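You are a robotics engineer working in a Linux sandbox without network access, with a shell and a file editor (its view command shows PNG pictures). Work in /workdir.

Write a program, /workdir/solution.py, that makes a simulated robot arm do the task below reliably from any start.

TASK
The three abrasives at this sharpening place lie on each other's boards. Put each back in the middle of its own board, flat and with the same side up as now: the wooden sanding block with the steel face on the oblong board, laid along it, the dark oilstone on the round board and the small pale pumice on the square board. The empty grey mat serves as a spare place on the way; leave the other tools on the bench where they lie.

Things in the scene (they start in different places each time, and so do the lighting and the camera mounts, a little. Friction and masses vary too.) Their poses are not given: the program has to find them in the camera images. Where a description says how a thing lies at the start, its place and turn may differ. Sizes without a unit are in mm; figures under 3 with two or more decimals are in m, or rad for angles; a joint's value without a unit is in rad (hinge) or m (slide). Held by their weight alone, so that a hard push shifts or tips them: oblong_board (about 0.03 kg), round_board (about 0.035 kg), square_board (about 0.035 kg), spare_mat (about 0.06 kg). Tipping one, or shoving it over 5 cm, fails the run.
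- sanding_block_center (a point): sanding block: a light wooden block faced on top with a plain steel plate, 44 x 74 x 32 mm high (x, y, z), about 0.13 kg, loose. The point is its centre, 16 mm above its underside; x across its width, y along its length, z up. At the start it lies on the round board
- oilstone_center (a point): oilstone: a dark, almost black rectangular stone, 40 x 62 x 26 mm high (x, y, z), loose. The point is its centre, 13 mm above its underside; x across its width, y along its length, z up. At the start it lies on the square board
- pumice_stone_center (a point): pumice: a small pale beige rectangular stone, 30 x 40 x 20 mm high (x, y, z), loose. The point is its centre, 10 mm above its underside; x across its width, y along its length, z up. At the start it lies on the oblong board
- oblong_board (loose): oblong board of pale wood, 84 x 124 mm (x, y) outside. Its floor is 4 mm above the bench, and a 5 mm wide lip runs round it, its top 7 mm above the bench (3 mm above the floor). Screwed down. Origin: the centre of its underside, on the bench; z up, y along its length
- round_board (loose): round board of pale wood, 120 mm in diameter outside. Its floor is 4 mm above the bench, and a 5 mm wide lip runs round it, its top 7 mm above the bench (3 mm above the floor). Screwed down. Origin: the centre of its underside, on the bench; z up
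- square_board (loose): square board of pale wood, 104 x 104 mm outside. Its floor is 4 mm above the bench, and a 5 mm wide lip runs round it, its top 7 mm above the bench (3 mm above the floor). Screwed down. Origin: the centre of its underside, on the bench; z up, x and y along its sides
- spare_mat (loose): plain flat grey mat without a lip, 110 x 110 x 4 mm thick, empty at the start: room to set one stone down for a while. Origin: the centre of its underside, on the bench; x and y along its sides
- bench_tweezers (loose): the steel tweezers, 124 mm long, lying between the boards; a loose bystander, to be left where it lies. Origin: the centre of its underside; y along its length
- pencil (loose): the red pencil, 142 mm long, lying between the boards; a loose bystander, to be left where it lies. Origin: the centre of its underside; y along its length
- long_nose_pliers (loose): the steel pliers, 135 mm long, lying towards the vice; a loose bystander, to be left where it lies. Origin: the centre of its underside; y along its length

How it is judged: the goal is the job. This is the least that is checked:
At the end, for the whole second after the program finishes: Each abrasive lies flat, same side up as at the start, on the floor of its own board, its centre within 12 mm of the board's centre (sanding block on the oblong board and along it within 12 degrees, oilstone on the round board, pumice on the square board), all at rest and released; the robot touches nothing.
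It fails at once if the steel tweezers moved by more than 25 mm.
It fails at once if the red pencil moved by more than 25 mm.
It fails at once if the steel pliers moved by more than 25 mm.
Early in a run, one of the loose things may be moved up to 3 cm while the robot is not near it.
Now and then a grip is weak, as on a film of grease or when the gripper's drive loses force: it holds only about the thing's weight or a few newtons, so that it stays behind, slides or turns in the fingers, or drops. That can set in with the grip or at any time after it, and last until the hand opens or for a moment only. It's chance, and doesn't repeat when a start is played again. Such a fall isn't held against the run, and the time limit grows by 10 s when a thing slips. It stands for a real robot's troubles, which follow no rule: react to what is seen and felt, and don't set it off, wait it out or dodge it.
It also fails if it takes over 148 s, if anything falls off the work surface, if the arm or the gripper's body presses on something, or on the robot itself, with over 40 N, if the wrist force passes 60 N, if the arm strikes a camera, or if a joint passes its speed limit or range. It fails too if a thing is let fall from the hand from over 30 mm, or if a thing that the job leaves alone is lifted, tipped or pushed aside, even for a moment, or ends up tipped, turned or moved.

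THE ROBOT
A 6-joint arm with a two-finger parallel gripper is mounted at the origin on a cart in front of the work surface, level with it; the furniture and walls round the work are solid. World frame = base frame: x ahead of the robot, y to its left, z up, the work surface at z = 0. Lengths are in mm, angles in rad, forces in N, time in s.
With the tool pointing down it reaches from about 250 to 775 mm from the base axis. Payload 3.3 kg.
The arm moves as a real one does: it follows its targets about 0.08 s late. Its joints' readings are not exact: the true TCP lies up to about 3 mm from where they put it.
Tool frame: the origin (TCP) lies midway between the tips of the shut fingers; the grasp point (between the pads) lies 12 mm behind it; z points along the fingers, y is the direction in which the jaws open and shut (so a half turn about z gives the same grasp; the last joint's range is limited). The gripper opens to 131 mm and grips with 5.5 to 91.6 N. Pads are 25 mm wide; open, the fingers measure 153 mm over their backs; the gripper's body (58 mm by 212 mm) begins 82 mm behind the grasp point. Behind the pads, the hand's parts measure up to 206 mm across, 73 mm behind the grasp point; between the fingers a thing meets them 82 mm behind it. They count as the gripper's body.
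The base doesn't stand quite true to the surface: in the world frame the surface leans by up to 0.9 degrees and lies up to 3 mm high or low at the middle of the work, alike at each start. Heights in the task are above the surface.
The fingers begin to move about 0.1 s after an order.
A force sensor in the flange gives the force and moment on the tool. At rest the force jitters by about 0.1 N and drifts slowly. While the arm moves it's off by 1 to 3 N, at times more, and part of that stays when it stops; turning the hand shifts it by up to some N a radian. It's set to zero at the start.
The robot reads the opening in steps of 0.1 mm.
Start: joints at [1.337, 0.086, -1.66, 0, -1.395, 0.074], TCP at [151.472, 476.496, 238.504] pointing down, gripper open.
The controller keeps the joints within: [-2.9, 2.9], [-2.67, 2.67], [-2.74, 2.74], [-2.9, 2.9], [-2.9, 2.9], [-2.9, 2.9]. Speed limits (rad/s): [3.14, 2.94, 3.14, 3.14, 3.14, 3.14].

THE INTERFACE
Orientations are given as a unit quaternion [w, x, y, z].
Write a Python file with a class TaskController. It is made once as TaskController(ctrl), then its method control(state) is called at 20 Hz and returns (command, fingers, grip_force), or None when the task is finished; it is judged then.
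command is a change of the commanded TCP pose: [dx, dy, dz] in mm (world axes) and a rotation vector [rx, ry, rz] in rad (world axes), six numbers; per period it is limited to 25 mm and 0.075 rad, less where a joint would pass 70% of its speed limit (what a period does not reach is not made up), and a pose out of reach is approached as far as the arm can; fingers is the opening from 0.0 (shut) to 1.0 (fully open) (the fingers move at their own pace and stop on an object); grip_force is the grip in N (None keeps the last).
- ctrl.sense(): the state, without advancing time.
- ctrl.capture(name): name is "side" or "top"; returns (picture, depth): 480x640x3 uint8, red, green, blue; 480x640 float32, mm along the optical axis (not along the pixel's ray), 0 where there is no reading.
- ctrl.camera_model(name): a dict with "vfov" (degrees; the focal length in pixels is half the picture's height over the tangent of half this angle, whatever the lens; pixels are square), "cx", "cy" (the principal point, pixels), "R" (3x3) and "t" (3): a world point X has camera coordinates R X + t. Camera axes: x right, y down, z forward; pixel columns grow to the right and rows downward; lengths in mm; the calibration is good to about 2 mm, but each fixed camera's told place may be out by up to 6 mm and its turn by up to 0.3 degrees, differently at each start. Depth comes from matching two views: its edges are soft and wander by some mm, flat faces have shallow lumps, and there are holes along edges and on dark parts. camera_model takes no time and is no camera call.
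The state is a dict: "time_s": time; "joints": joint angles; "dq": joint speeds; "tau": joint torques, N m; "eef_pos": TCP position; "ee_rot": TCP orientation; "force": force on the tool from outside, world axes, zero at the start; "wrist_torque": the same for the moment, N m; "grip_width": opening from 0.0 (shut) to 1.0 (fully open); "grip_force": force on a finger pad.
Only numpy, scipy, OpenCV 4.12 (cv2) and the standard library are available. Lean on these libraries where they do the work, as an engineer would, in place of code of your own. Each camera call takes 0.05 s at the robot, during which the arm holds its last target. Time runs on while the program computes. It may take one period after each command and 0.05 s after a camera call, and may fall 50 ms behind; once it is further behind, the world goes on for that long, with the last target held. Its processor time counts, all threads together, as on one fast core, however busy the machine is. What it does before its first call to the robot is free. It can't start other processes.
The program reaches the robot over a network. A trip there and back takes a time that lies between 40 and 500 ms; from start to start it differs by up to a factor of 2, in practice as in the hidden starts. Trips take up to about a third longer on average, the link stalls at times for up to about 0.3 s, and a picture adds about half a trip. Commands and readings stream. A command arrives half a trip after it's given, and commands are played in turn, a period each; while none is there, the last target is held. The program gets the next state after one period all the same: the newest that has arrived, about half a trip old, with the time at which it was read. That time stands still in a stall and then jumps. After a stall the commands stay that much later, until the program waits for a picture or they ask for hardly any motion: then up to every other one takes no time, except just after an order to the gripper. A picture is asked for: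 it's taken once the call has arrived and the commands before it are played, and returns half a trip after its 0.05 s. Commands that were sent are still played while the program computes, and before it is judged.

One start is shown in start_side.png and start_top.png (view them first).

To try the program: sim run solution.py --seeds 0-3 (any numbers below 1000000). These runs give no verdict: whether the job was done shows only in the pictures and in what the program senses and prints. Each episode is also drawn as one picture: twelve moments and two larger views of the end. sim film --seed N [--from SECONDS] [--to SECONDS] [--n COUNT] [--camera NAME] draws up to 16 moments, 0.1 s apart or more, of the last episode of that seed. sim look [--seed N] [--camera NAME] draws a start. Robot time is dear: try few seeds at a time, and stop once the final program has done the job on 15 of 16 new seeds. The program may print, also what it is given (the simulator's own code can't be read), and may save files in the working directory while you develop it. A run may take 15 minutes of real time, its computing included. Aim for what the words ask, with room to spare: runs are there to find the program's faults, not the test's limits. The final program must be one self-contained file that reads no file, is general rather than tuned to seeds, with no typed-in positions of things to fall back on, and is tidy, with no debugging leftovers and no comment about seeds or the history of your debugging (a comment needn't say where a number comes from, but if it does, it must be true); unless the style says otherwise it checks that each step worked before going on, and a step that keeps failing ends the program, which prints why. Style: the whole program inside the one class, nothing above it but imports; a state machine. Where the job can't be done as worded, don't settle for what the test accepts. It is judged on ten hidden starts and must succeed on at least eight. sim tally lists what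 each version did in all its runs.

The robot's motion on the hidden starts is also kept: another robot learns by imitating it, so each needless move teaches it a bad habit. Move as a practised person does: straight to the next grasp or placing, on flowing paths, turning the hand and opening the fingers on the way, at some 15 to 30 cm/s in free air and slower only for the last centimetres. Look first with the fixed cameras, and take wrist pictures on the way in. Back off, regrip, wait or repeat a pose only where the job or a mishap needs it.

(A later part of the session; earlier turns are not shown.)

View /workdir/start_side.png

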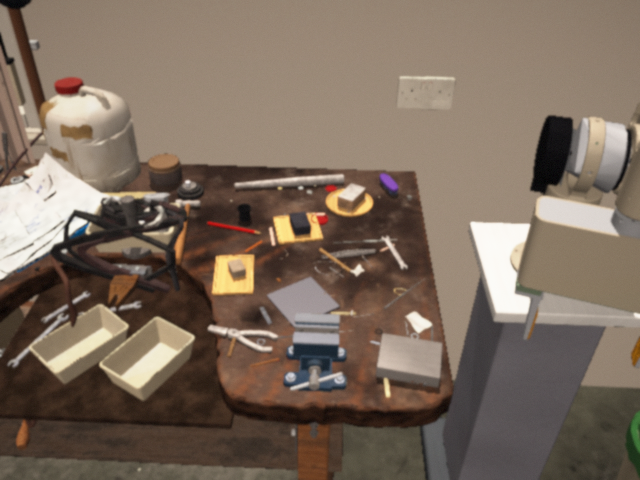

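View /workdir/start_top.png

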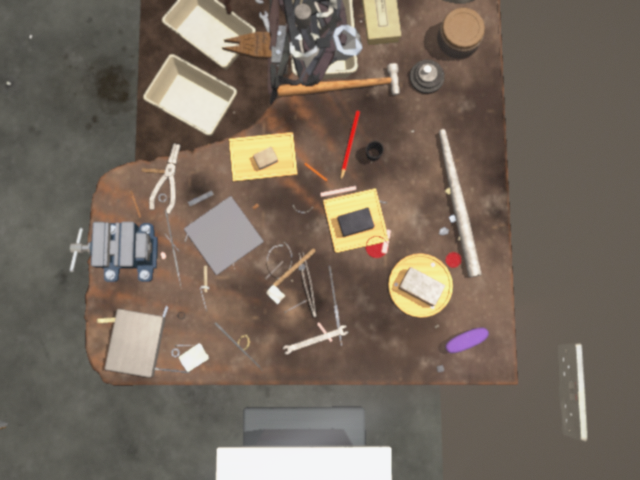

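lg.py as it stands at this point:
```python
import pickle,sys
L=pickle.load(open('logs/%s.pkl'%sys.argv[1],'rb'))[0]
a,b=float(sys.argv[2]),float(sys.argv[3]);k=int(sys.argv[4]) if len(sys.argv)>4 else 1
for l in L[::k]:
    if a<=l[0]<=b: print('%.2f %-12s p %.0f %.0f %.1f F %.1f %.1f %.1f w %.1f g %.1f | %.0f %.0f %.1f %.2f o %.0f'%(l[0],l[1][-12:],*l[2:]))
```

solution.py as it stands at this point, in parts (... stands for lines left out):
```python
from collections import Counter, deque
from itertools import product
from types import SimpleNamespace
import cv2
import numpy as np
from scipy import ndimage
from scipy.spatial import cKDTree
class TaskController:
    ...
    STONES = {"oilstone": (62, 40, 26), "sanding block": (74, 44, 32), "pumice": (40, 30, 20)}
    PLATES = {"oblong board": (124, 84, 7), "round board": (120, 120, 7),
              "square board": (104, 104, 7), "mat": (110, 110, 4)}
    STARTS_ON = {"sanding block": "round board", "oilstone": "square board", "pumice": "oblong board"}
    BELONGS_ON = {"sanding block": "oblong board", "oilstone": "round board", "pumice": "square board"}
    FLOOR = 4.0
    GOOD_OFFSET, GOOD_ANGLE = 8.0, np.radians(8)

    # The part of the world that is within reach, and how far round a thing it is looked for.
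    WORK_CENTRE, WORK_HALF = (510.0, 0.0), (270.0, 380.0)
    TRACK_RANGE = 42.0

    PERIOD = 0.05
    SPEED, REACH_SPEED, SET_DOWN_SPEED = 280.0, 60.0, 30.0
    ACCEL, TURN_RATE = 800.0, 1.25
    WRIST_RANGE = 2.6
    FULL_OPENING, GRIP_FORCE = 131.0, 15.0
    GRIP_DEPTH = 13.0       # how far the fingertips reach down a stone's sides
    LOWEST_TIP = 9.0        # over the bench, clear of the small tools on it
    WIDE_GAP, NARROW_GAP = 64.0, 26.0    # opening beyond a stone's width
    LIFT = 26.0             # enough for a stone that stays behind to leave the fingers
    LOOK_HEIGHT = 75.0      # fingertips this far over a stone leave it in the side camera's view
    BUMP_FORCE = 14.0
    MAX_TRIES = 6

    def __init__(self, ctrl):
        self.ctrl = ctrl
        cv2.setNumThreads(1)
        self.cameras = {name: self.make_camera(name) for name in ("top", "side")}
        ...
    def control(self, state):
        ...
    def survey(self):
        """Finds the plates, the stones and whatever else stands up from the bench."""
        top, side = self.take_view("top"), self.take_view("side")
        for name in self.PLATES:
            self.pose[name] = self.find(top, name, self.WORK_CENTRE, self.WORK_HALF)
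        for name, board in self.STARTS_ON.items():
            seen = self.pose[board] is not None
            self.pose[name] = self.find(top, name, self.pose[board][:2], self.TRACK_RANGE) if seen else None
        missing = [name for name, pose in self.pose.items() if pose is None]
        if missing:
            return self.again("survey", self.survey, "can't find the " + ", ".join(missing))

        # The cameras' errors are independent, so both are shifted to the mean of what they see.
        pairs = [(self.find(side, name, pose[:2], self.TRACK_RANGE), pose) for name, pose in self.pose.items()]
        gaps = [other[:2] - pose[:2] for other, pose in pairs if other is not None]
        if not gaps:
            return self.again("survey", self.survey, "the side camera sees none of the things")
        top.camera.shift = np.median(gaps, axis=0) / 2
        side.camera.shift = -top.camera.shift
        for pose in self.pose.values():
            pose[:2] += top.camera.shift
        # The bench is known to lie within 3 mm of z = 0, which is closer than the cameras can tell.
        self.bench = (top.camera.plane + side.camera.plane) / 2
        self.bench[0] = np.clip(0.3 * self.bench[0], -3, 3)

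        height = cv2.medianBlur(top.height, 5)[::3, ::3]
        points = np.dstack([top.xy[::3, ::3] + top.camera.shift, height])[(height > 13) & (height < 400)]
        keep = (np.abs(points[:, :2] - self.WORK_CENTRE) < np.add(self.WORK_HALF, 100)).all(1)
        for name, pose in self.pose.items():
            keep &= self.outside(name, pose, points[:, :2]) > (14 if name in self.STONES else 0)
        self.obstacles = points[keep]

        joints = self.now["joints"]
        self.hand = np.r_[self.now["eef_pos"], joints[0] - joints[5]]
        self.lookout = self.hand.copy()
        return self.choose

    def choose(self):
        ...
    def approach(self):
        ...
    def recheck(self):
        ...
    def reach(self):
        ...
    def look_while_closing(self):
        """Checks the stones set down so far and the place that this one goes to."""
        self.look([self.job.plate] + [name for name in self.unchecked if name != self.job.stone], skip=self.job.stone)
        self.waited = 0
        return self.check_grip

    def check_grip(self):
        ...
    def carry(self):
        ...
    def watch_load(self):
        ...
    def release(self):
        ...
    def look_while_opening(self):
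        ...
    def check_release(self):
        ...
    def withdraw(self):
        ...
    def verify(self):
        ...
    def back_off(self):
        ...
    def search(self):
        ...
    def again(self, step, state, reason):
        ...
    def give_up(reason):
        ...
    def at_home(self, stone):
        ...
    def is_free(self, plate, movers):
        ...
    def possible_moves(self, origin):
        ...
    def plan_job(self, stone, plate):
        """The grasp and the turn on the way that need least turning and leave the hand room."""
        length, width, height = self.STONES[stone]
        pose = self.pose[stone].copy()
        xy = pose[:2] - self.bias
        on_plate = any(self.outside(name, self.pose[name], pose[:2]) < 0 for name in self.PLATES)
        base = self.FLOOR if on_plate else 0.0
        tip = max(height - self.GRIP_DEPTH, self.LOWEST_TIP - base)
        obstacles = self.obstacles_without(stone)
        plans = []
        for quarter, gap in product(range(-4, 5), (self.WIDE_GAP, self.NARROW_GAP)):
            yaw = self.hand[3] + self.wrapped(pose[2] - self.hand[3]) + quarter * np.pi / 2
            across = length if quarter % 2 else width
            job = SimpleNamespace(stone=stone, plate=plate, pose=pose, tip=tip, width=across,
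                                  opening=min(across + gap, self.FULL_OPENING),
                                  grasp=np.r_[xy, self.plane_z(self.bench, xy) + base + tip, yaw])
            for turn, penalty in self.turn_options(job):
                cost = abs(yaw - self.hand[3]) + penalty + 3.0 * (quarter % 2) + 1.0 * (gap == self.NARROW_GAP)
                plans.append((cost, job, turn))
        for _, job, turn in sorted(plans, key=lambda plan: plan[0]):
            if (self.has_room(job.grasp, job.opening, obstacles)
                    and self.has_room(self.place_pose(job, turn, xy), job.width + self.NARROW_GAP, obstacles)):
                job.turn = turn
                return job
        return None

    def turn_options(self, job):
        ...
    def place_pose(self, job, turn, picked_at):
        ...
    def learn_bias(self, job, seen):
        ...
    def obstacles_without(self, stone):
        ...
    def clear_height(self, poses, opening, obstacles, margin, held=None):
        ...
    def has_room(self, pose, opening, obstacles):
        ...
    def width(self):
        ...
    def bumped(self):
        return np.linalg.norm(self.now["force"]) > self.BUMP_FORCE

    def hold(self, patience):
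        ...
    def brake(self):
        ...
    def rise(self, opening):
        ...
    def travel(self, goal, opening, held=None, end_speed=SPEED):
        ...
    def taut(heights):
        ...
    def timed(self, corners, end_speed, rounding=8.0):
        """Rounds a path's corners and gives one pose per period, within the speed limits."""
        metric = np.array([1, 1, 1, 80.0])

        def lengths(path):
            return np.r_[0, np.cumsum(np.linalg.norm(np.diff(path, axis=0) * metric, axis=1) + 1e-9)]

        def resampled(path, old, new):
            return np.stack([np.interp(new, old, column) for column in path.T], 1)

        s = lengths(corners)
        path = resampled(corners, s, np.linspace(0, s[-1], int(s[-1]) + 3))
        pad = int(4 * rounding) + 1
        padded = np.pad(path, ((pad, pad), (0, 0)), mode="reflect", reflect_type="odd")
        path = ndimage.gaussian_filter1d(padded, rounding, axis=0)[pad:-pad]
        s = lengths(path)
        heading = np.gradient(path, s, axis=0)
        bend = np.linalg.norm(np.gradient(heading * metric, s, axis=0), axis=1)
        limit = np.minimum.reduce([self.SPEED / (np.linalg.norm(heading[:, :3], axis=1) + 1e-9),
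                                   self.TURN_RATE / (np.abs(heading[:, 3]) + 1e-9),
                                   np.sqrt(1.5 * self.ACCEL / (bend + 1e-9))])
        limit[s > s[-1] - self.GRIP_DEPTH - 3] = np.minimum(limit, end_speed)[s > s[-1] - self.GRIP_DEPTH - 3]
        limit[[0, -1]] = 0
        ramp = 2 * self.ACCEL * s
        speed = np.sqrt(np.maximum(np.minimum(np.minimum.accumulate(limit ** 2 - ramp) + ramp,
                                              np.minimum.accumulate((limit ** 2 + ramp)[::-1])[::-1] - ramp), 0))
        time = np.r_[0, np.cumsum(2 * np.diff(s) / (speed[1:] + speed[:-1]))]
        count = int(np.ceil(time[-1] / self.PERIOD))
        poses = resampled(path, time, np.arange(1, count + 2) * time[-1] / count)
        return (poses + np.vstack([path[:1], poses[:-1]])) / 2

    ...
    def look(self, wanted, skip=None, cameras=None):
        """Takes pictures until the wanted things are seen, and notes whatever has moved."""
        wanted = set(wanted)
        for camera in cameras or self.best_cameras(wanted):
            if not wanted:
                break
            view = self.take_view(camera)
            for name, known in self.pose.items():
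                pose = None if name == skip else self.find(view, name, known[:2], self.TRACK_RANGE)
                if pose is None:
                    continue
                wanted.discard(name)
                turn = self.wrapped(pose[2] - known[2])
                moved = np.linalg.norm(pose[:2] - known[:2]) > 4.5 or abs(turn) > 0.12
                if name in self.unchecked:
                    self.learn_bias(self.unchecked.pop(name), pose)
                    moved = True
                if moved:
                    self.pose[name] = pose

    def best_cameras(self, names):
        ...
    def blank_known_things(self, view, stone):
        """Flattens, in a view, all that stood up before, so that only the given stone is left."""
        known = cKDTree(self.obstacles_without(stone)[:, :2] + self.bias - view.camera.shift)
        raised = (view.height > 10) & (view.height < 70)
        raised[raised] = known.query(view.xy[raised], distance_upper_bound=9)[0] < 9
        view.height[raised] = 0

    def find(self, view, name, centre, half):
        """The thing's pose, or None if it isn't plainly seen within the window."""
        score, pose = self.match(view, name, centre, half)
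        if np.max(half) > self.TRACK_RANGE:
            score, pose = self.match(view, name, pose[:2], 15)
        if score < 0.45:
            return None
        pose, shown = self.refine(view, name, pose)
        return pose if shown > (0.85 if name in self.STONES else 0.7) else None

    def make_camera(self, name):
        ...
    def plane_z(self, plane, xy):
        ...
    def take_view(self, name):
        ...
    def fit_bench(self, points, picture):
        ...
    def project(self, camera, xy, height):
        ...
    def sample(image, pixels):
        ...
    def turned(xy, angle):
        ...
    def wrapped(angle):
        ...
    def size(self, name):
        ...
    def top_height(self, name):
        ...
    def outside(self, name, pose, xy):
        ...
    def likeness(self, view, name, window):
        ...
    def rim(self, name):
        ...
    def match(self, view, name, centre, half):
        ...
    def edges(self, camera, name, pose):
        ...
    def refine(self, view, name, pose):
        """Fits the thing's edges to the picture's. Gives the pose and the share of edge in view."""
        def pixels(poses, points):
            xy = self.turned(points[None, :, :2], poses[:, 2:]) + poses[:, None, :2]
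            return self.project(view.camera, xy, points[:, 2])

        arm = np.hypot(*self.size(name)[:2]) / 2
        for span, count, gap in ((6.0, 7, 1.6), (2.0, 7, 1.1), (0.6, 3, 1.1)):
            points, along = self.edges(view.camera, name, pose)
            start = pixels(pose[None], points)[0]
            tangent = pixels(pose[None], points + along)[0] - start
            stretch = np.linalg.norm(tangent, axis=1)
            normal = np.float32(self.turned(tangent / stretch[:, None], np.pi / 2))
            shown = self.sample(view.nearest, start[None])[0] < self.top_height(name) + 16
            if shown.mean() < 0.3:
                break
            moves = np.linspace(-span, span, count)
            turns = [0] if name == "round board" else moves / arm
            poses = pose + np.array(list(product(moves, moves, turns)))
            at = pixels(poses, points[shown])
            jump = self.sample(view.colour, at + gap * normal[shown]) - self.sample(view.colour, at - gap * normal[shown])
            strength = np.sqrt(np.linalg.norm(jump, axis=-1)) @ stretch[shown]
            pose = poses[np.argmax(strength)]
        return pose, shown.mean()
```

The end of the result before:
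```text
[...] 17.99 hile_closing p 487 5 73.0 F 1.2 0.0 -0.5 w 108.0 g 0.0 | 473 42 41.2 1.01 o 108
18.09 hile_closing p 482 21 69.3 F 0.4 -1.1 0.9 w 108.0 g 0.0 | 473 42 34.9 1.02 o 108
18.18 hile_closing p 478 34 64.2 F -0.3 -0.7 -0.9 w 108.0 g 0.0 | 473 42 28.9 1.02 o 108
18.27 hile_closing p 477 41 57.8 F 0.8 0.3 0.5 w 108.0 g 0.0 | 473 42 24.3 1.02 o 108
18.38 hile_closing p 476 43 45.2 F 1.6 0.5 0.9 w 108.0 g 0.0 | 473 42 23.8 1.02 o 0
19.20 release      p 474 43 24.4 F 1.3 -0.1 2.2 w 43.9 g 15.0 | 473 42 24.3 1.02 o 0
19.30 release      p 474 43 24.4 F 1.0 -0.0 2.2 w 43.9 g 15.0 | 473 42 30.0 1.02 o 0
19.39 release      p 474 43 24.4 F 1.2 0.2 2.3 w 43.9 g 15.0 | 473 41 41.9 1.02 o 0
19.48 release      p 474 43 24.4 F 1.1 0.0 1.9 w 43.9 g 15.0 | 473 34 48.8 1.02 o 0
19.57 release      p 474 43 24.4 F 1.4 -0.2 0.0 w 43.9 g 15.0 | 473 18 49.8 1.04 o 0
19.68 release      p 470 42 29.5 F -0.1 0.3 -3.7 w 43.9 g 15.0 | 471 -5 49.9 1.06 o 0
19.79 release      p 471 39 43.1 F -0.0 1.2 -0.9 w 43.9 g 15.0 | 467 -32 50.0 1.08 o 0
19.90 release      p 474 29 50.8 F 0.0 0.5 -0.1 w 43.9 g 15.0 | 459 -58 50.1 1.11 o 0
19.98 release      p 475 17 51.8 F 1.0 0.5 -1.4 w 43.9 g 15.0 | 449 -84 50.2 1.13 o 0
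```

```bash
cd /workdir; python3 lg.py 20684 20.2 30 2 | awk '{print}' | head -70
cat > ptail.py <<'E'

Base=TaskController
class TaskController(Base):
    def reach(s):
        g=s.job.grasp.copy(); s.top=g[2]+s.GRIP_DEPTH; g[2]=s.top+8
        s.steps.extend([(s.hand,0.)]*10); s.opening=0.
        s.steps.extend((p,0.) for p in s.timed(np.array([s.hand,g]),60)); s.rec=[]
        return s.press
    def press(s):
        s.rec.append((round(float(s.now['eef_pos'][2]-s.top),1),round(float(s.now['force'][2]),1)))
        if s.now['force'][2]>12 or s.hand[2]<s.top-10:
            s.steps.extend([(s.hand,0.)]*12); return s.fin
        s.steps.append((s.hand-[0,0,.12,0],0.)); return s.press
    def fin(s):
        print(s.bench,s.job.grasp,s.rec[-40::2],'end cmd',s.hand[2]-s.top,s.now['eef_pos'][2]-s.top,s.now['force'])
E
cat solution.py ptail.py > probe3.py; sim run probe3.py --seeds 1-2
```

```text
20.27 release      p 460 -61 52.2 F 1.8 -1.3 -1.5 w 43.9 g 15.0 | 406 -149 50.5 1.20 o 0
20.38 release      p 447 -89 52.3 F 1.3 0.0 -1.3 w 43.9 g 15.0 | 395 -160 49.4 1.22 o 0
20.45 release      p 439 -105 52.4 F -0.0 0.9 -1.5 w 43.9 g 15.0 | 390 -165 43.6 1.22 o 0
20.59 release      p 417 -136 52.5 F 1.3 -1.0 -2.2 w 43.9 g 15.0 | 390 -165 39.0 1.22 o 0
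20.69 release      p 403 -153 52.6 F 0.5 -0.7 -1.9 w 43.9 g 15.0 | 389 -166 36.0 1.22 o 0
20.77 release      p 396 -161 51.7 F -1.7 -0.7 -1.1 w 43.9 g 15.0 | 389 -166 33.1 1.22 o 0
20.88 release      p 392 -166 47.0 F 0.2 -1.1 -0.7 w 43.9 g 15.0 | 389 -166 30.2 1.22 o 0
21.00 release      p 391 -166 40.6 F -0.5 -0.2 -1.0 w 43.9 g 15.0 | 389 -166 27.2 1.22 o 0
21.09 release      p 390 -166 37.1 F 0.6 -0.1 -1.1 w 43.9 g 15.0 | 389 -166 24.9 1.22 o 0
21.19 hile_opening p 390 -166 33.7 F 0.4 -0.0 -0.6 w 43.9 g 15.0 | 389 -166 24.5 1.22 o 70
21.85 hile_closing p 390 -166 25.1 F 0.3 0.3 0.0 w 69.8 g 0.0 | 389 -166 27.0 1.22 o 70
21.95 hile_closing p 390 -166 25.1 F -0.0 0.2 -0.1 w 70.0 g 0.0 | 389 -166 36.9 1.22 o 70
22.05 hile_closing p 390 -166 25.1 F 0.0 0.3 0.0 w 70.0 g 0.0 | 391 -164 52.8 1.22 o 104
22.15 hile_closing p 390 -166 25.1 F -0.1 0.5 -0.4 w 70.0 g 0.0 | 399 -156 63.7 1.21 o 104
22.15 hile_closing p 390 -166 25.1 F -0.1 0.5 -0.4 w 70.0 g 0.0 | 414 -142 70.1 1.19 o 104
22.32 hile_closing p 385 -164 35.2 F -0.5 0.9 -1.3 w 70.0 g 0.0 | 433 -123 75.6 1.17 o 104
22.45 hile_closing p 390 -166 45.7 F 0.7 0.2 1.2 w 86.2 g 0.0 | 452 -104 79.8 1.14 o 104
22.53 hile_closing p 389 -165 46.9 F -0.2 -0.5 -2.6 w 100.3 g 0.0 | 472 -84 82.6 1.12 o 104
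22.64 hile_closing p 393 -160 58.6 F -3.1 -1.7 0.3 w 103.7 g 0.0 | 492 -65 84.3 1.09 o 104
22.75 hile_closing p 409 -148 70.9 F -1.5 -0.5 1.0 w 103.9 g 0.0 | 512 -45 84.9 1.07 o 104
22.85 hile_closing p 428 -130 78.5 F 1.1 0.3 -0.6 w 103.9 g 0.0 | 532 -26 84.4 1.04 o 104
22.94 hile_closing p 447 -112 82.7 F -0.9 1.2 0.9 w 104.1 g 0.0 | 552 -6 82.7 1.02 o 104
23.04 hile_closing p 466 -92 85.8 F -0.7 -0.7 0.6 w 104.1 g 0.0 | 571 13 79.9 0.99 o 104
23.16 hile_closing p 489 -69 88.2 F -0.8 0.8 0.2 w 104.1 g 0.0 | 591 33 76.0 0.97 o 104
23.26 hile_closing p 509 -50 89.2 F -0.2 -0.2 0.8 w 104.1 g 0.0 | 611 52 71.1 0.94 o 104
23.34 hile_closing p 526 -33 89.1 F 1.1 0.2 0.5 w 104.1 g 0.0 | 630 71 65.1 0.92 o 104
23.43 hile_closing p 544 -15 88.1 F 0.7 -0.0 1.4 w 104.1 g 0.0 | 648 88 58.4 0.89 o 104
23.55 hile_closing p 567 7 85.5 F 1.9 0.2 -0.0 w 104.1 g 0.0 | 659 100 49.9 0.88 o 104
23.62 hile_closing p 580 20 83.3 F 1.6 -0.2 0.2 w 104.1 g 0.0 | 663 103 37.3 0.87 o 104
23.73 hile_closing p 603 43 78.4 F 0.9 -0.7 0.7 w 104.1 g 0.0 | 663 104 29.0 0.87 o 104
23.81 hile_closing p 618 57 74.4 F 2.9 -0.1 -0.3 w 104.1 g 0.0 | 664 104 23.0 0.87 o 104
23.94 hile_closing p 643 82 66.0 F 3.8 -0.5 0.4 w 104.1 g 0.0 | 664 104 17.2 0.87 o 104
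24.06 hile_closing p 660 98 56.5 F 2.4 1.1 -0.4 w 104.1 g 0.0 | 664 104 14.8 0.87 o 104
24.06 check_grip   p 660 98 56.5 F 2.4 1.1 -0.4 w 104.1 g 0.0 | 664 104 14.8 0.87 o 0
24.98 release      p 664 104 15.5 F 1.4 -0.2 1.5 w 39.9 g 15.0 | 664 104 17.2 0.87 o 0
25.11 release      p 664 104 15.6 F 1.3 -0.1 1.1 w 39.9 g 15.0 | 663 104 26.7 0.87 o 0
25.22 release      p 664 104 15.6 F 1.4 -0.2 1.5 w 39.9 g 15.0 | 660 103 37.4 0.87 o 0
25.27 release      p 664 104 15.6 F 1.4 -0.2 1.2 w 39.9 g 15.0 | 650 99 40.9 0.87 o 0
25.38 release      p 663 104 15.8 F 1.9 -0.3 -3.1 w 39.9 g 15.0 | 631 93 41.4 0.87 o 0
25.51 release      p 659 103 25.0 F 1.4 -1.7 -3.3 w 39.9 g 15.0 | 606 85 41.8 0.87 o 0
25.59 release      p 660 104 37.0 F 5.7 -0.5 -0.3 w 39.9 g 15.0 | 580 77 42.3 0.87 o 0
25.68 release      p 649 101 43.3 F 1.4 -0.2 0.2 w 39.9 g 15.0 | 554 68 42.7 0.87 o 0
25.78 release      p 629 96 42.9 F 2.7 1.0 -1.7 w 39.9 g 15.0 | 529 60 43.1 0.87 o 0
25.91 release      p 596 86 42.7 F 2.0 -0.2 -0.9 w 39.9 g 15.0 | 504 52 43.6 0.87 o 0
26.00 release      p 572 78 43.6 F 0.8 -0.7 -1.2 w 39.9 g 15.0 | 486 46 43.6 0.87 o 0
26.11 release      p 544 68 44.4 F 2.8 -1.6 -0.4 w 39.9 g 15.0 | 476 42 40.3 0.87 o 0
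26.20 release      p 521 60 44.8 F 0.7 -1.6 -3.1 w 39.9 g 15.0 | 473 41 34.1 0.87 o 0
26.31 release      p 496 52 45.4 F 0.7 -1.0 -1.8 w 39.9 g 15.0 | 473 41 31.0 0.87 o 0
26.40 release      p 481 47 45.4 F 1.0 -2.1 -0.5 w 39.9 g 15.0 | 473 41 28.0 0.87 o 0
26.48 release      p 475 45 42.6 F 0.6 -0.7 0.1 w 39.9 g 15.0 | 473 41 25.1 0.87 o 0
26.61 release      p 474 43 36.4 F 1.4 -0.5 -0.7 w 39.9 g 15.0 | 473 41 22.2 0.87 o 0
26.71 release      p 474 43 32.3 F 1.5 -0.5 -1.4 w 39.9 g 15.0 | 473 41 19.4 0.87 o 0
26.77 release      p 474 42 29.6 F 1.3 -0.9 -1.5 w 39.9 g 15.0 | 473 41 18.1 0.87 o 0
26.88 heck_release p 473 42 25.6 F 0.9 -0.5 -1.3 w 39.9 g 15.0 | 473 41 18.1 0.87 o 66
26.92 heck_release p 473 42 24.5 F 1.5 -0.3 -1.5 w 39.9 g 15.0 | 473 41 18.1 0.87 o 66
26.92 heck_release p 473 42 24.5 F 1.5 -0.3 -1.5 w 39.9 g 15.0 | 473 41 18.1 0.87 o 66
27.21 heck_release p 473 41 18.3 F 1.3 -0.4 -1.5 w 39.9 g 15.0 | 473 41 18.1 0.87 o 66
27.27 heck_release p 473 41 18.3 F 1.7 -0.3 -1.1 w 39.9 g 15.0 | 473 41 18.1 0.87 o 66
27.40 verify       p 473 41 18.3 F 1.8 -0.6 0.0 w 46.3 g 0.0 | 473 41 18.6 0.87 o 66
27.48 verify       p 473 41 18.3 F 1.6 -0.3 0.2 w 61.2 g 0.0 | 473 41 23.9 0.87 o 66
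27.61 verify       p 473 41 18.3 F 1.6 -0.5 0.2 w 65.7 g 0.0 | 473 41 36.3 0.87 o 66
27.71 verify       p 473 41 18.3 F 1.6 -0.3 0.4 w 65.9 g 0.0 | 473 41 55.8 0.87 o 66
27.82 verify       p 473 41 18.3 F 1.9 -0.4 0.2 w 65.9 g 0.0 | 473 41 77.9 0.87 o 66
27.91 verify       p 473 41 18.3 F 1.8 -0.5 0.1 w 66.1 g 0.0 | 473 41 93.9 0.87 o 66
28.02 verify       p 471 41 21.2 F 2.5 -0.2 -1.6 w 66.1 g 0.0 | 473 41 102.7 0.87 o 66
28.09 verify       p 469 41 29.2 F 1.8 -0.5 -2.2 w 66.1 g 0.0 | 473 41 105.0 0.87 o 66
seed 1: ran (11.48 s, 0.73 s of it while the program computed)
  peaks (forces smoothed over 0.04 s; joint_speed as a share of its limit): {'wrist_N': 25.19, 'joint_speed': 0.18}
  printed:
    [-0.03850468 -0.01286709  0.00514345] [446.74095838 129.01502764  18.43903722   1.25787227] [(6.7, -0.1), (6.4, 0.3), (6.2, 0.5), (5.9, 0.1), (5.7, 0.6), (5.4, 0.7), (5.2, 0.5), (5.0, 0.5), (4.8, 0.5), (4.5, 0.2), (4.2, 0.5), (4.0, 0.3), (3.8, 0.6), (3.5, 0.6), (3.3, 0.4), (3.1, 0.5), (2.9, 3.5), (2.9, 6.2), (2.8, 9.1), (2.8, 11.1)] end cmd 0.6800000000001489 2.680096990817937 [-6.20163509  0.48038939 24.89573088]
seed 2: ran (13.23 s, 0.98 s of it while the program computed)
  peaks (forces smoothed over 0.04 s; joint_speed as a share of its limit): {'wrist_N': 15.65, 'joint_speed': 0.28}
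  printed:
    [ 0.52265529 -0.01167923  0.00547565] [ 685.14393369 -151.87080758   14.64551706    2.05825331] [(5.8, 0.0), (5.6, -0.1), (5.3, 0.1), (5.1, 0.4), (4.9, 0.4), (4.7, 0.2), (4.4, 0.4), (4.2, -0.1), (3.9, 0.0), (3.7, 0.4), (3.4, 0.0), (3.2, 0.3), (3.1, 2.2), (3.1, 2.3), (3.0, 7.0), (3.0, 7.2), (3.0, 7.0), (3.0, 10.7), (3.0, 11.0), (3.0, 11.4)] end cmd -0.03999999999996007 2.946604347887167 [-2.97010525  1.91090337 14.97637243]
seed 1 drawn, picture: /workdir/pics/film_21_1.png
seed 2 drawn, picture: /workdir/pics/film_21_2.png
2 run
```

```bash
cd /workdir; python3 - <<'E'
s=open('solution.py').read()
def R(a,b):
    global s
    assert s.count(a)==1,(s.count(a),a)
    s=s.replace(a,b)
R("np.clip(0.3 * self.bench[0], -3, 3)","np.clip(self.bench[0], -3, 3)")
R("is known to lie within 3 mm of z = 0, which is closer than the cameras can tell.","is known to lie within 3 mm of z = 0.")
R("GRIP_DEPTH = 13.0","GRIP_DEPTH = 12.0")
R("    LOWEST_TIP = 9.0        # over the bench, clear of the small tools on it","    LOWEST_TIP = 10.0       # over what a stone lies on, clear of lips and small tools")
R("self.LOWEST_TIP - base)","self.LOWEST_TIP)")
R("""        for name, pose in self.pose.items():
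            keep &=""","""        arm = np.linspace(0, 1, 20)[:, None] * self.now["eef_pos"][:2]
        keep &= (cKDTree(arm).query(points[:, :2])[0] > 150) | (points[:, 2] < 60)
        for name, pose in self.pose.items():
            keep &=""")
R("    BUMP_FORCE = 14.0","    BUMP_FORCE = (25.0, 25.0, 10.0)")
R("""np.linalg.norm(self.now["force"]) > self.BUMP_FORCE""","""(np.abs(self.now["force"]) > self.BUMP_FORCE).any()""")
R("280.0, 60.0, 30.0","280.0, 60.0, 25.0")
R("""        limit[s > s[-1] - self.GRIP_DEPTH - 3] = np.minimum(limit, end_speed)[s > s[-1] - self.GRIP_DEPTH - 3]
""","""        ending = s > s[-1] - self.SLOW_STRETCH
        limit[ending] = np.minimum(limit[ending], end_speed)
""")
R("    ACCEL, TURN_RATE","    SLOW_STRETCH = 15.0\n    ACCEL, TURN_RATE")
R("""            strength = np.sqrt(np.linalg.norm(jump, axis=-1)) @ stretch[shown]
            pose = poses[np.argmax(strength)]
        return pose, shown.mean()""","""            strength = np.sqrt(np.linalg.norm(jump, axis=-1)) @ stretch[shown] / stretch[shown].sum()
            pose = poses[np.argmax(strength)]
        return strength.max(), pose, shown.mean()""")
R("""                break
            moves = np.linspace""","""                return 0.0, pose, 0.0
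            moves = np.linspace""")
R("Gives the pose and the share of edge in view.","Gives their strength, the pose and the share in view.")
R("""        pose, shown = self.refine(view, name, pose)
""","""        guesses = [pose]
        if name == "pumice":    # too nearly square for the depth picture to tell its sides apart
            guesses.append(pose + [0, 0, np.pi / 2])
        if known is not None and np.linalg.norm(known[:2] - pose[:2]) < 15:
            guesses.append(known)
        _, pose, shown = max((self.refine(view, name, guess) for guess in guesses), key=lambda fit: fit[0])
""")
R("def find(self, view, name, centre, half):","def find(self, view, name, centre, half, known=None):")
R("""                pose = None if name == skip else self.find(view, name, known[:2], self.TRACK_RANGE)
""","""                # The side camera is the coarser one, so it is asked only for what is needed.
                if name == skip or (camera == "side" and name not in wanted):
                    continue
                pose = self.find(view, name, known[:2], self.TRACK_RANGE, known)
""")
R("""        self.look([self.job.plate] + [name for name in self.unchecked if name != self.job.stone], skip=self.job.stone)""",
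"""        self.look([self.job.plate, *self.unchecked], skip=self.job.stone)""")
R("        wanted = set(wanted)\n","        wanted = set(wanted) - {skip}\n")
open('solution.py','w').write(s)
E
cat solution.py devtail.py > dev.py; sim run dev.py --seeds 2-11 | grep -v drawn
```

```text
seed 2: ran (29.12 s, 2.44 s of it while the program computed)
  peaks (forces smoothed over 0.04 s; joint_speed as a share of its limit): {'wrist_N': 25.17, 'joint_speed': 0.29}
  printed:
    5.1 ['side'] oilstone MOVED [ 2.7 -3.9 -3.1] bias [0. 0.]
    11.8 ['top'] oilstone [8.  7.3 1. ] bias [8.1 2. ]
    16.8 ['top'] pumice [-1.3  0.2 -3.8] bias [7.5 2.1]
    23.0 ['side', 'top'] sanding block [ 0.7 -1.5  0.9] bias [7.8 1.3]
    26.7 ['side'] oilstone [-1.3  1.3  1. ] bias [7.3 0.9]
    Each abrasive is on its own board.
    id 25464 pics 12 tries {'oilstone': 2, 'pumice': 1, 'sanding block': 1} shift [2.3 1.8] bench [ 1.7 -1.2  0.5]
      END sanding block ['2.3mm 1.8deg', '-']  END oilstone ['-', '3.8mm']  END pumice ['2.2mm', '-']
seed 3: ran (34.78 s, 2.7 s of it while the program computed)
  peaks (forces smoothed over 0.04 s; joint_speed as a share of its limit): {'wrist_N': 4.95, 'joint_speed': 0.51}
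  printed:
    The oilstone slipped from the fingers.
    The oilstone slipped from the fingers.
    The oilstone slipped from the fingers.
    The oilstone slipped from the fingers.
    16.6 ['side'] oilstone [6.7 4.  5.3] bias [5.7 2.2]
    22.0 ['top'] pumice [ 0.3 -0.9  1.4] bias [5.6 1.7]
    28.0 ['top'] sanding block [-3.3 -4.7  0.9] bias [ 2.9 -0.5]
    31.9 ['side'] oilstone [-0.7  2.   0. ] bias [2.7 0.4]
    Each abrasive is on its own board.
    id 16068 pics 13 tries {'oilstone': 3, 'pumice': 1, 'sanding block': 1} shift [0.3 0.3] bench [ 3.  -1.4 -0.1]
      END sanding block ['5.8mm 0.9deg', '-']  END oilstone ['-', '-']  END pumice ['0.9mm', '-']
seed 4: ran (29.03 s, 2.37 s of it while the program computed)
  peaks (forces smoothed over 0.04 s; joint_speed as a share of its limit): {'wrist_N': 10.95, 'joint_speed': 0.34}
  printed:
    11.4 ['top'] oilstone [-2.   1.3  1. ] bias [-0.9  1.6]
    17.3 ['side', 'top'] pumice [ 0.7 -0.7  0. ] bias [-0.7  1.2]
    22.3 ['top'] sanding block [ 1.   0.2 -0.4] bias [-0.   1.7]
    26.5 ['side'] oilstone [-1.4  1.8  1.3] bias [-0.3  2.7]
    Each abrasive is on its own board.
    id 17490 pics 12 tries {'oilstone': 2, 'pumice': 1, 'sanding block': 1} shift [ 3.9 -1.6] bench [-0.2 -1.6  0.3]
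      END sanding block ['-', '1.9mm 0.5deg']  END oilstone ['-', '1.4mm']  END pumice ['1.1mm', '-']
seed 5: ran (31.35 s, 2.48 s of it while the program computed)
  peaks (forces smoothed over 0.04 s; joint_speed as a share of its limit): {'wrist_N': 8.27, 'joint_speed': 0.48}
  printed:
    13.5 ['top'] oilstone [ 0.5 -0.2  0.8] bias [ 0.5 -0. ]
    18.9 ['top'] pumice [ 1.   0.3 -0.2] bias [0.3 0.1]
    24.5 ['top'] sanding block [ 2.7 -2.   0.8] bias [ 2.2 -0.3]
    28.9 ['side'] oilstone [0.7 1.3 6.2] bias [2.5 0.3]
    Each abrasive is on its own board.
    id 16815 pics 11 tries {'oilstone': 2, 'pumice': 1, 'sanding block': 1} shift [ 0.9 -1.4] bench [-1.  -1.4  0.4]
      END sanding block ['3.2mm 0.2deg', '2.6mm 1.4deg']  END oilstone ['-', '2.5mm']  END pumice ['0.8mm', '3.5mm']
seed 6: ran (28.06 s, 1.99 s of it while the program computed)
  peaks (forces smoothed over 0.04 s; joint_speed as a share of its limit): {'wrist_N': 13.88, 'joint_speed': 0.31}
  printed:
    11.5 ['side', 'top'] oilstone [0.7 0.7 2.1] bias [0.4 1. ]
    16.5 ['side'] pumice [ 2.7 -0.7  3.9] bias [1.8 1.8]
    21.9 ['side', 'top'] sanding block [1.3 1.3 1.8] bias [2.2 2.2]
    25.5 ['side'] oilstone [-0.5 -2.2  1.4] bias [2.1 2.2]
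    Each abrasive is on its own board.
    id 12054 pics 13 tries {'oilstone': 2, 'pumice': 1, 'sanding block': 1} shift [-0.2 -0.1] bench [ 1.  -1.2  0.1]
      END sanding block ['1.5mm 1.3deg', '2.5mm 2.7deg']  END oilstone ['-', '3.0mm']  END pumice ['-', '2.5mm']
seed 7: ran (27.26 s, 1.78 s of it while the program computed)
  peaks (forces smoothed over 0.04 s; joint_speed as a share of its limit): {'wrist_N': 24.96, 'joint_speed': 0.27}
  printed:
    10.5 ['top', 'side'] oilstone [ 3.3 11.   2.3] bias [5.1 5.9]
    15.4 ['side'] pumice [-1.3  0.7 -1.5] bias [4.6 6. ]
    20.9 ['side'] sanding block [ 0.7 -0.7 -1. ] bias [4.9 5.8]
    24.9 ['side'] oilstone [-2.6  6.6 -4.2] bias [4.9 5.8]
    Each abrasive is on its own board.
    id 6050 pics 12 tries {'oilstone': 2, 'pumice': 1, 'sanding block': 1} shift [-0.2  2.4] bench [ 3.  -1.2  0.3]
      END sanding block ['1.6mm 0.8deg', '0.2mm -1.1deg']  END oilstone ['-', '7.0mm']  END pumice ['2.5mm', '2.8mm']
seed 8: ran (33.42 s, 2.56 s of it while the program computed)
  peaks (forces smoothed over 0.04 s; joint_speed as a share of its limit): {'wrist_N': 21.75, 'joint_speed': 0.43}
  printed:
    12.3 ['top'] oilstone [-0.2 -6.6  0.3] bias [-1.6 -4.6]
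    17.3 ['top'] pumice [0.  0.7 3.1] bias [-1.5 -4.7]
    The sanding block slipped from the fingers.
    The sanding block slipped from the fingers.
    The sanding block slipped from the fingers.
    The sanding block slipped from the fingers.
    26.4 ['top'] sanding block [ 2.6 -1.1 -1.8] bias [ 0.1 -5.8]
    30.8 ['side'] oilstone [ 0.7  1.3 -2.2] bias [ 0.5 -5.6]
    Each abrasive is on its own board.
    id 13724 pics 13 tries {'oilstone': 2, 'pumice': 1, 'sanding block': 2} shift [-0.3 -4.3] bench [ 3.  -1.5  0.2]
      END sanding block ['2.8mm -1.8deg', '2.6mm -2.4deg']  END oilstone ['-', '2.6mm']  END pumice ['0.6mm', '2.0mm']
seed 9: ran (28.7 s, 1.61 s of it while the program computed)
  peaks (forces smoothed over 0.04 s; joint_speed as a share of its limit): {'wrist_N': 10.96, 'joint_speed': 0.44}
  printed:
    4.7 ['side'] oilstone MOVED [ 3.3 -3.3 -4.1] bias [0. 0.]
    10.7 ['top'] oilstone [1.9 5.  1. ] bias [1.3 3.1]
    16.0 ['top'] pumice [3.3 4.7 0.2] bias [5.5 1.5]
    21.6 ['side'] sanding block [0.7 1.3 0.9] bias [5.3 2.4]
    26.0 ['side'] oilstone [ 4.7 -2.  -1. ] bias [6.1 2. ]
    Each abrasive is on its own board.
    id 20597 pics 11 tries {'oilstone': 2, 'pumice': 1, 'sanding block': 1} shift [-1.2  0.5] bench [-1.2 -1.4  0.4]
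      END sanding block ['3.0mm -0.0deg', '3.1mm 0.7deg']  END oilstone ['-', '4.9mm']  END pumice ['4.6mm', '7.6mm']
seed 10: ran (30.78 s, 1.59 s of it while the program computed)
  peaks (forces smoothed over 0.04 s; joint_speed as a share of its limit): {'wrist_N': 22.87, 'joint_speed': 0.27}
  printed:
    12.3 ['top'] oilstone [4. 0. 0.] bias [2.7 1.4]
    17.8 ['side'] pumice [ 1.7 -0.8 -0.8] bias [3.3 1.8]
    24.0 ['side', 'top'] sanding block [-1.3  0.  -0.1] bias [2.8 2.5]
    28.1 ['side'] oilstone [ 2.   0.  -2.1] bias [3.4 3.3]
    Each abrasive is on its own board.
    id 3975 pics 12 tries {'oilstone': 2, 'pumice': 1, 'sanding block': 1} shift [0.3 1.6] bench [ 0.5 -1.6  0.7]
      END sanding block ['1.8mm 0.4deg', '2.8mm -0.4deg']  END oilstone ['-', '1.7mm']  END pumice ['-', '1.6mm']
seed 11: ran (29.62 s, 1.92 s of it while the program computed)
  peaks (forces smoothed over 0.04 s; joint_speed as a share of its limit): {'wrist_N': 13.55, 'joint_speed': 0.39}
  printed:
    12.1 ['top', 'side'] oilstone [2.3 3.  2.5] bias [2.  0.9]
    17.6 ['top'] pumice [1.8 1.  2.2] bias [2.8 0.2]
    22.9 ['top'] sanding block [1.8 2.5 0.6] bias [3.1 0. ]
    27.1 ['side'] oilstone [ 1.5 -3.4 -0.9] bias [ 3.6 -0.1]
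    Each abrasive is on its own board.
    id 6669 pics 12 tries {'oilstone': 2, 'pumice': 1, 'sanding block': 1} shift [ 8.9 -0. ] bench [ 1.8 -1.4  0.4]
      END sanding block ['3.2mm 0.6deg', '1.8mm 2.8deg']  END oilstone ['-', '1.6mm']  END pumice ['2.0mm', '1.1mm']
10 run
```

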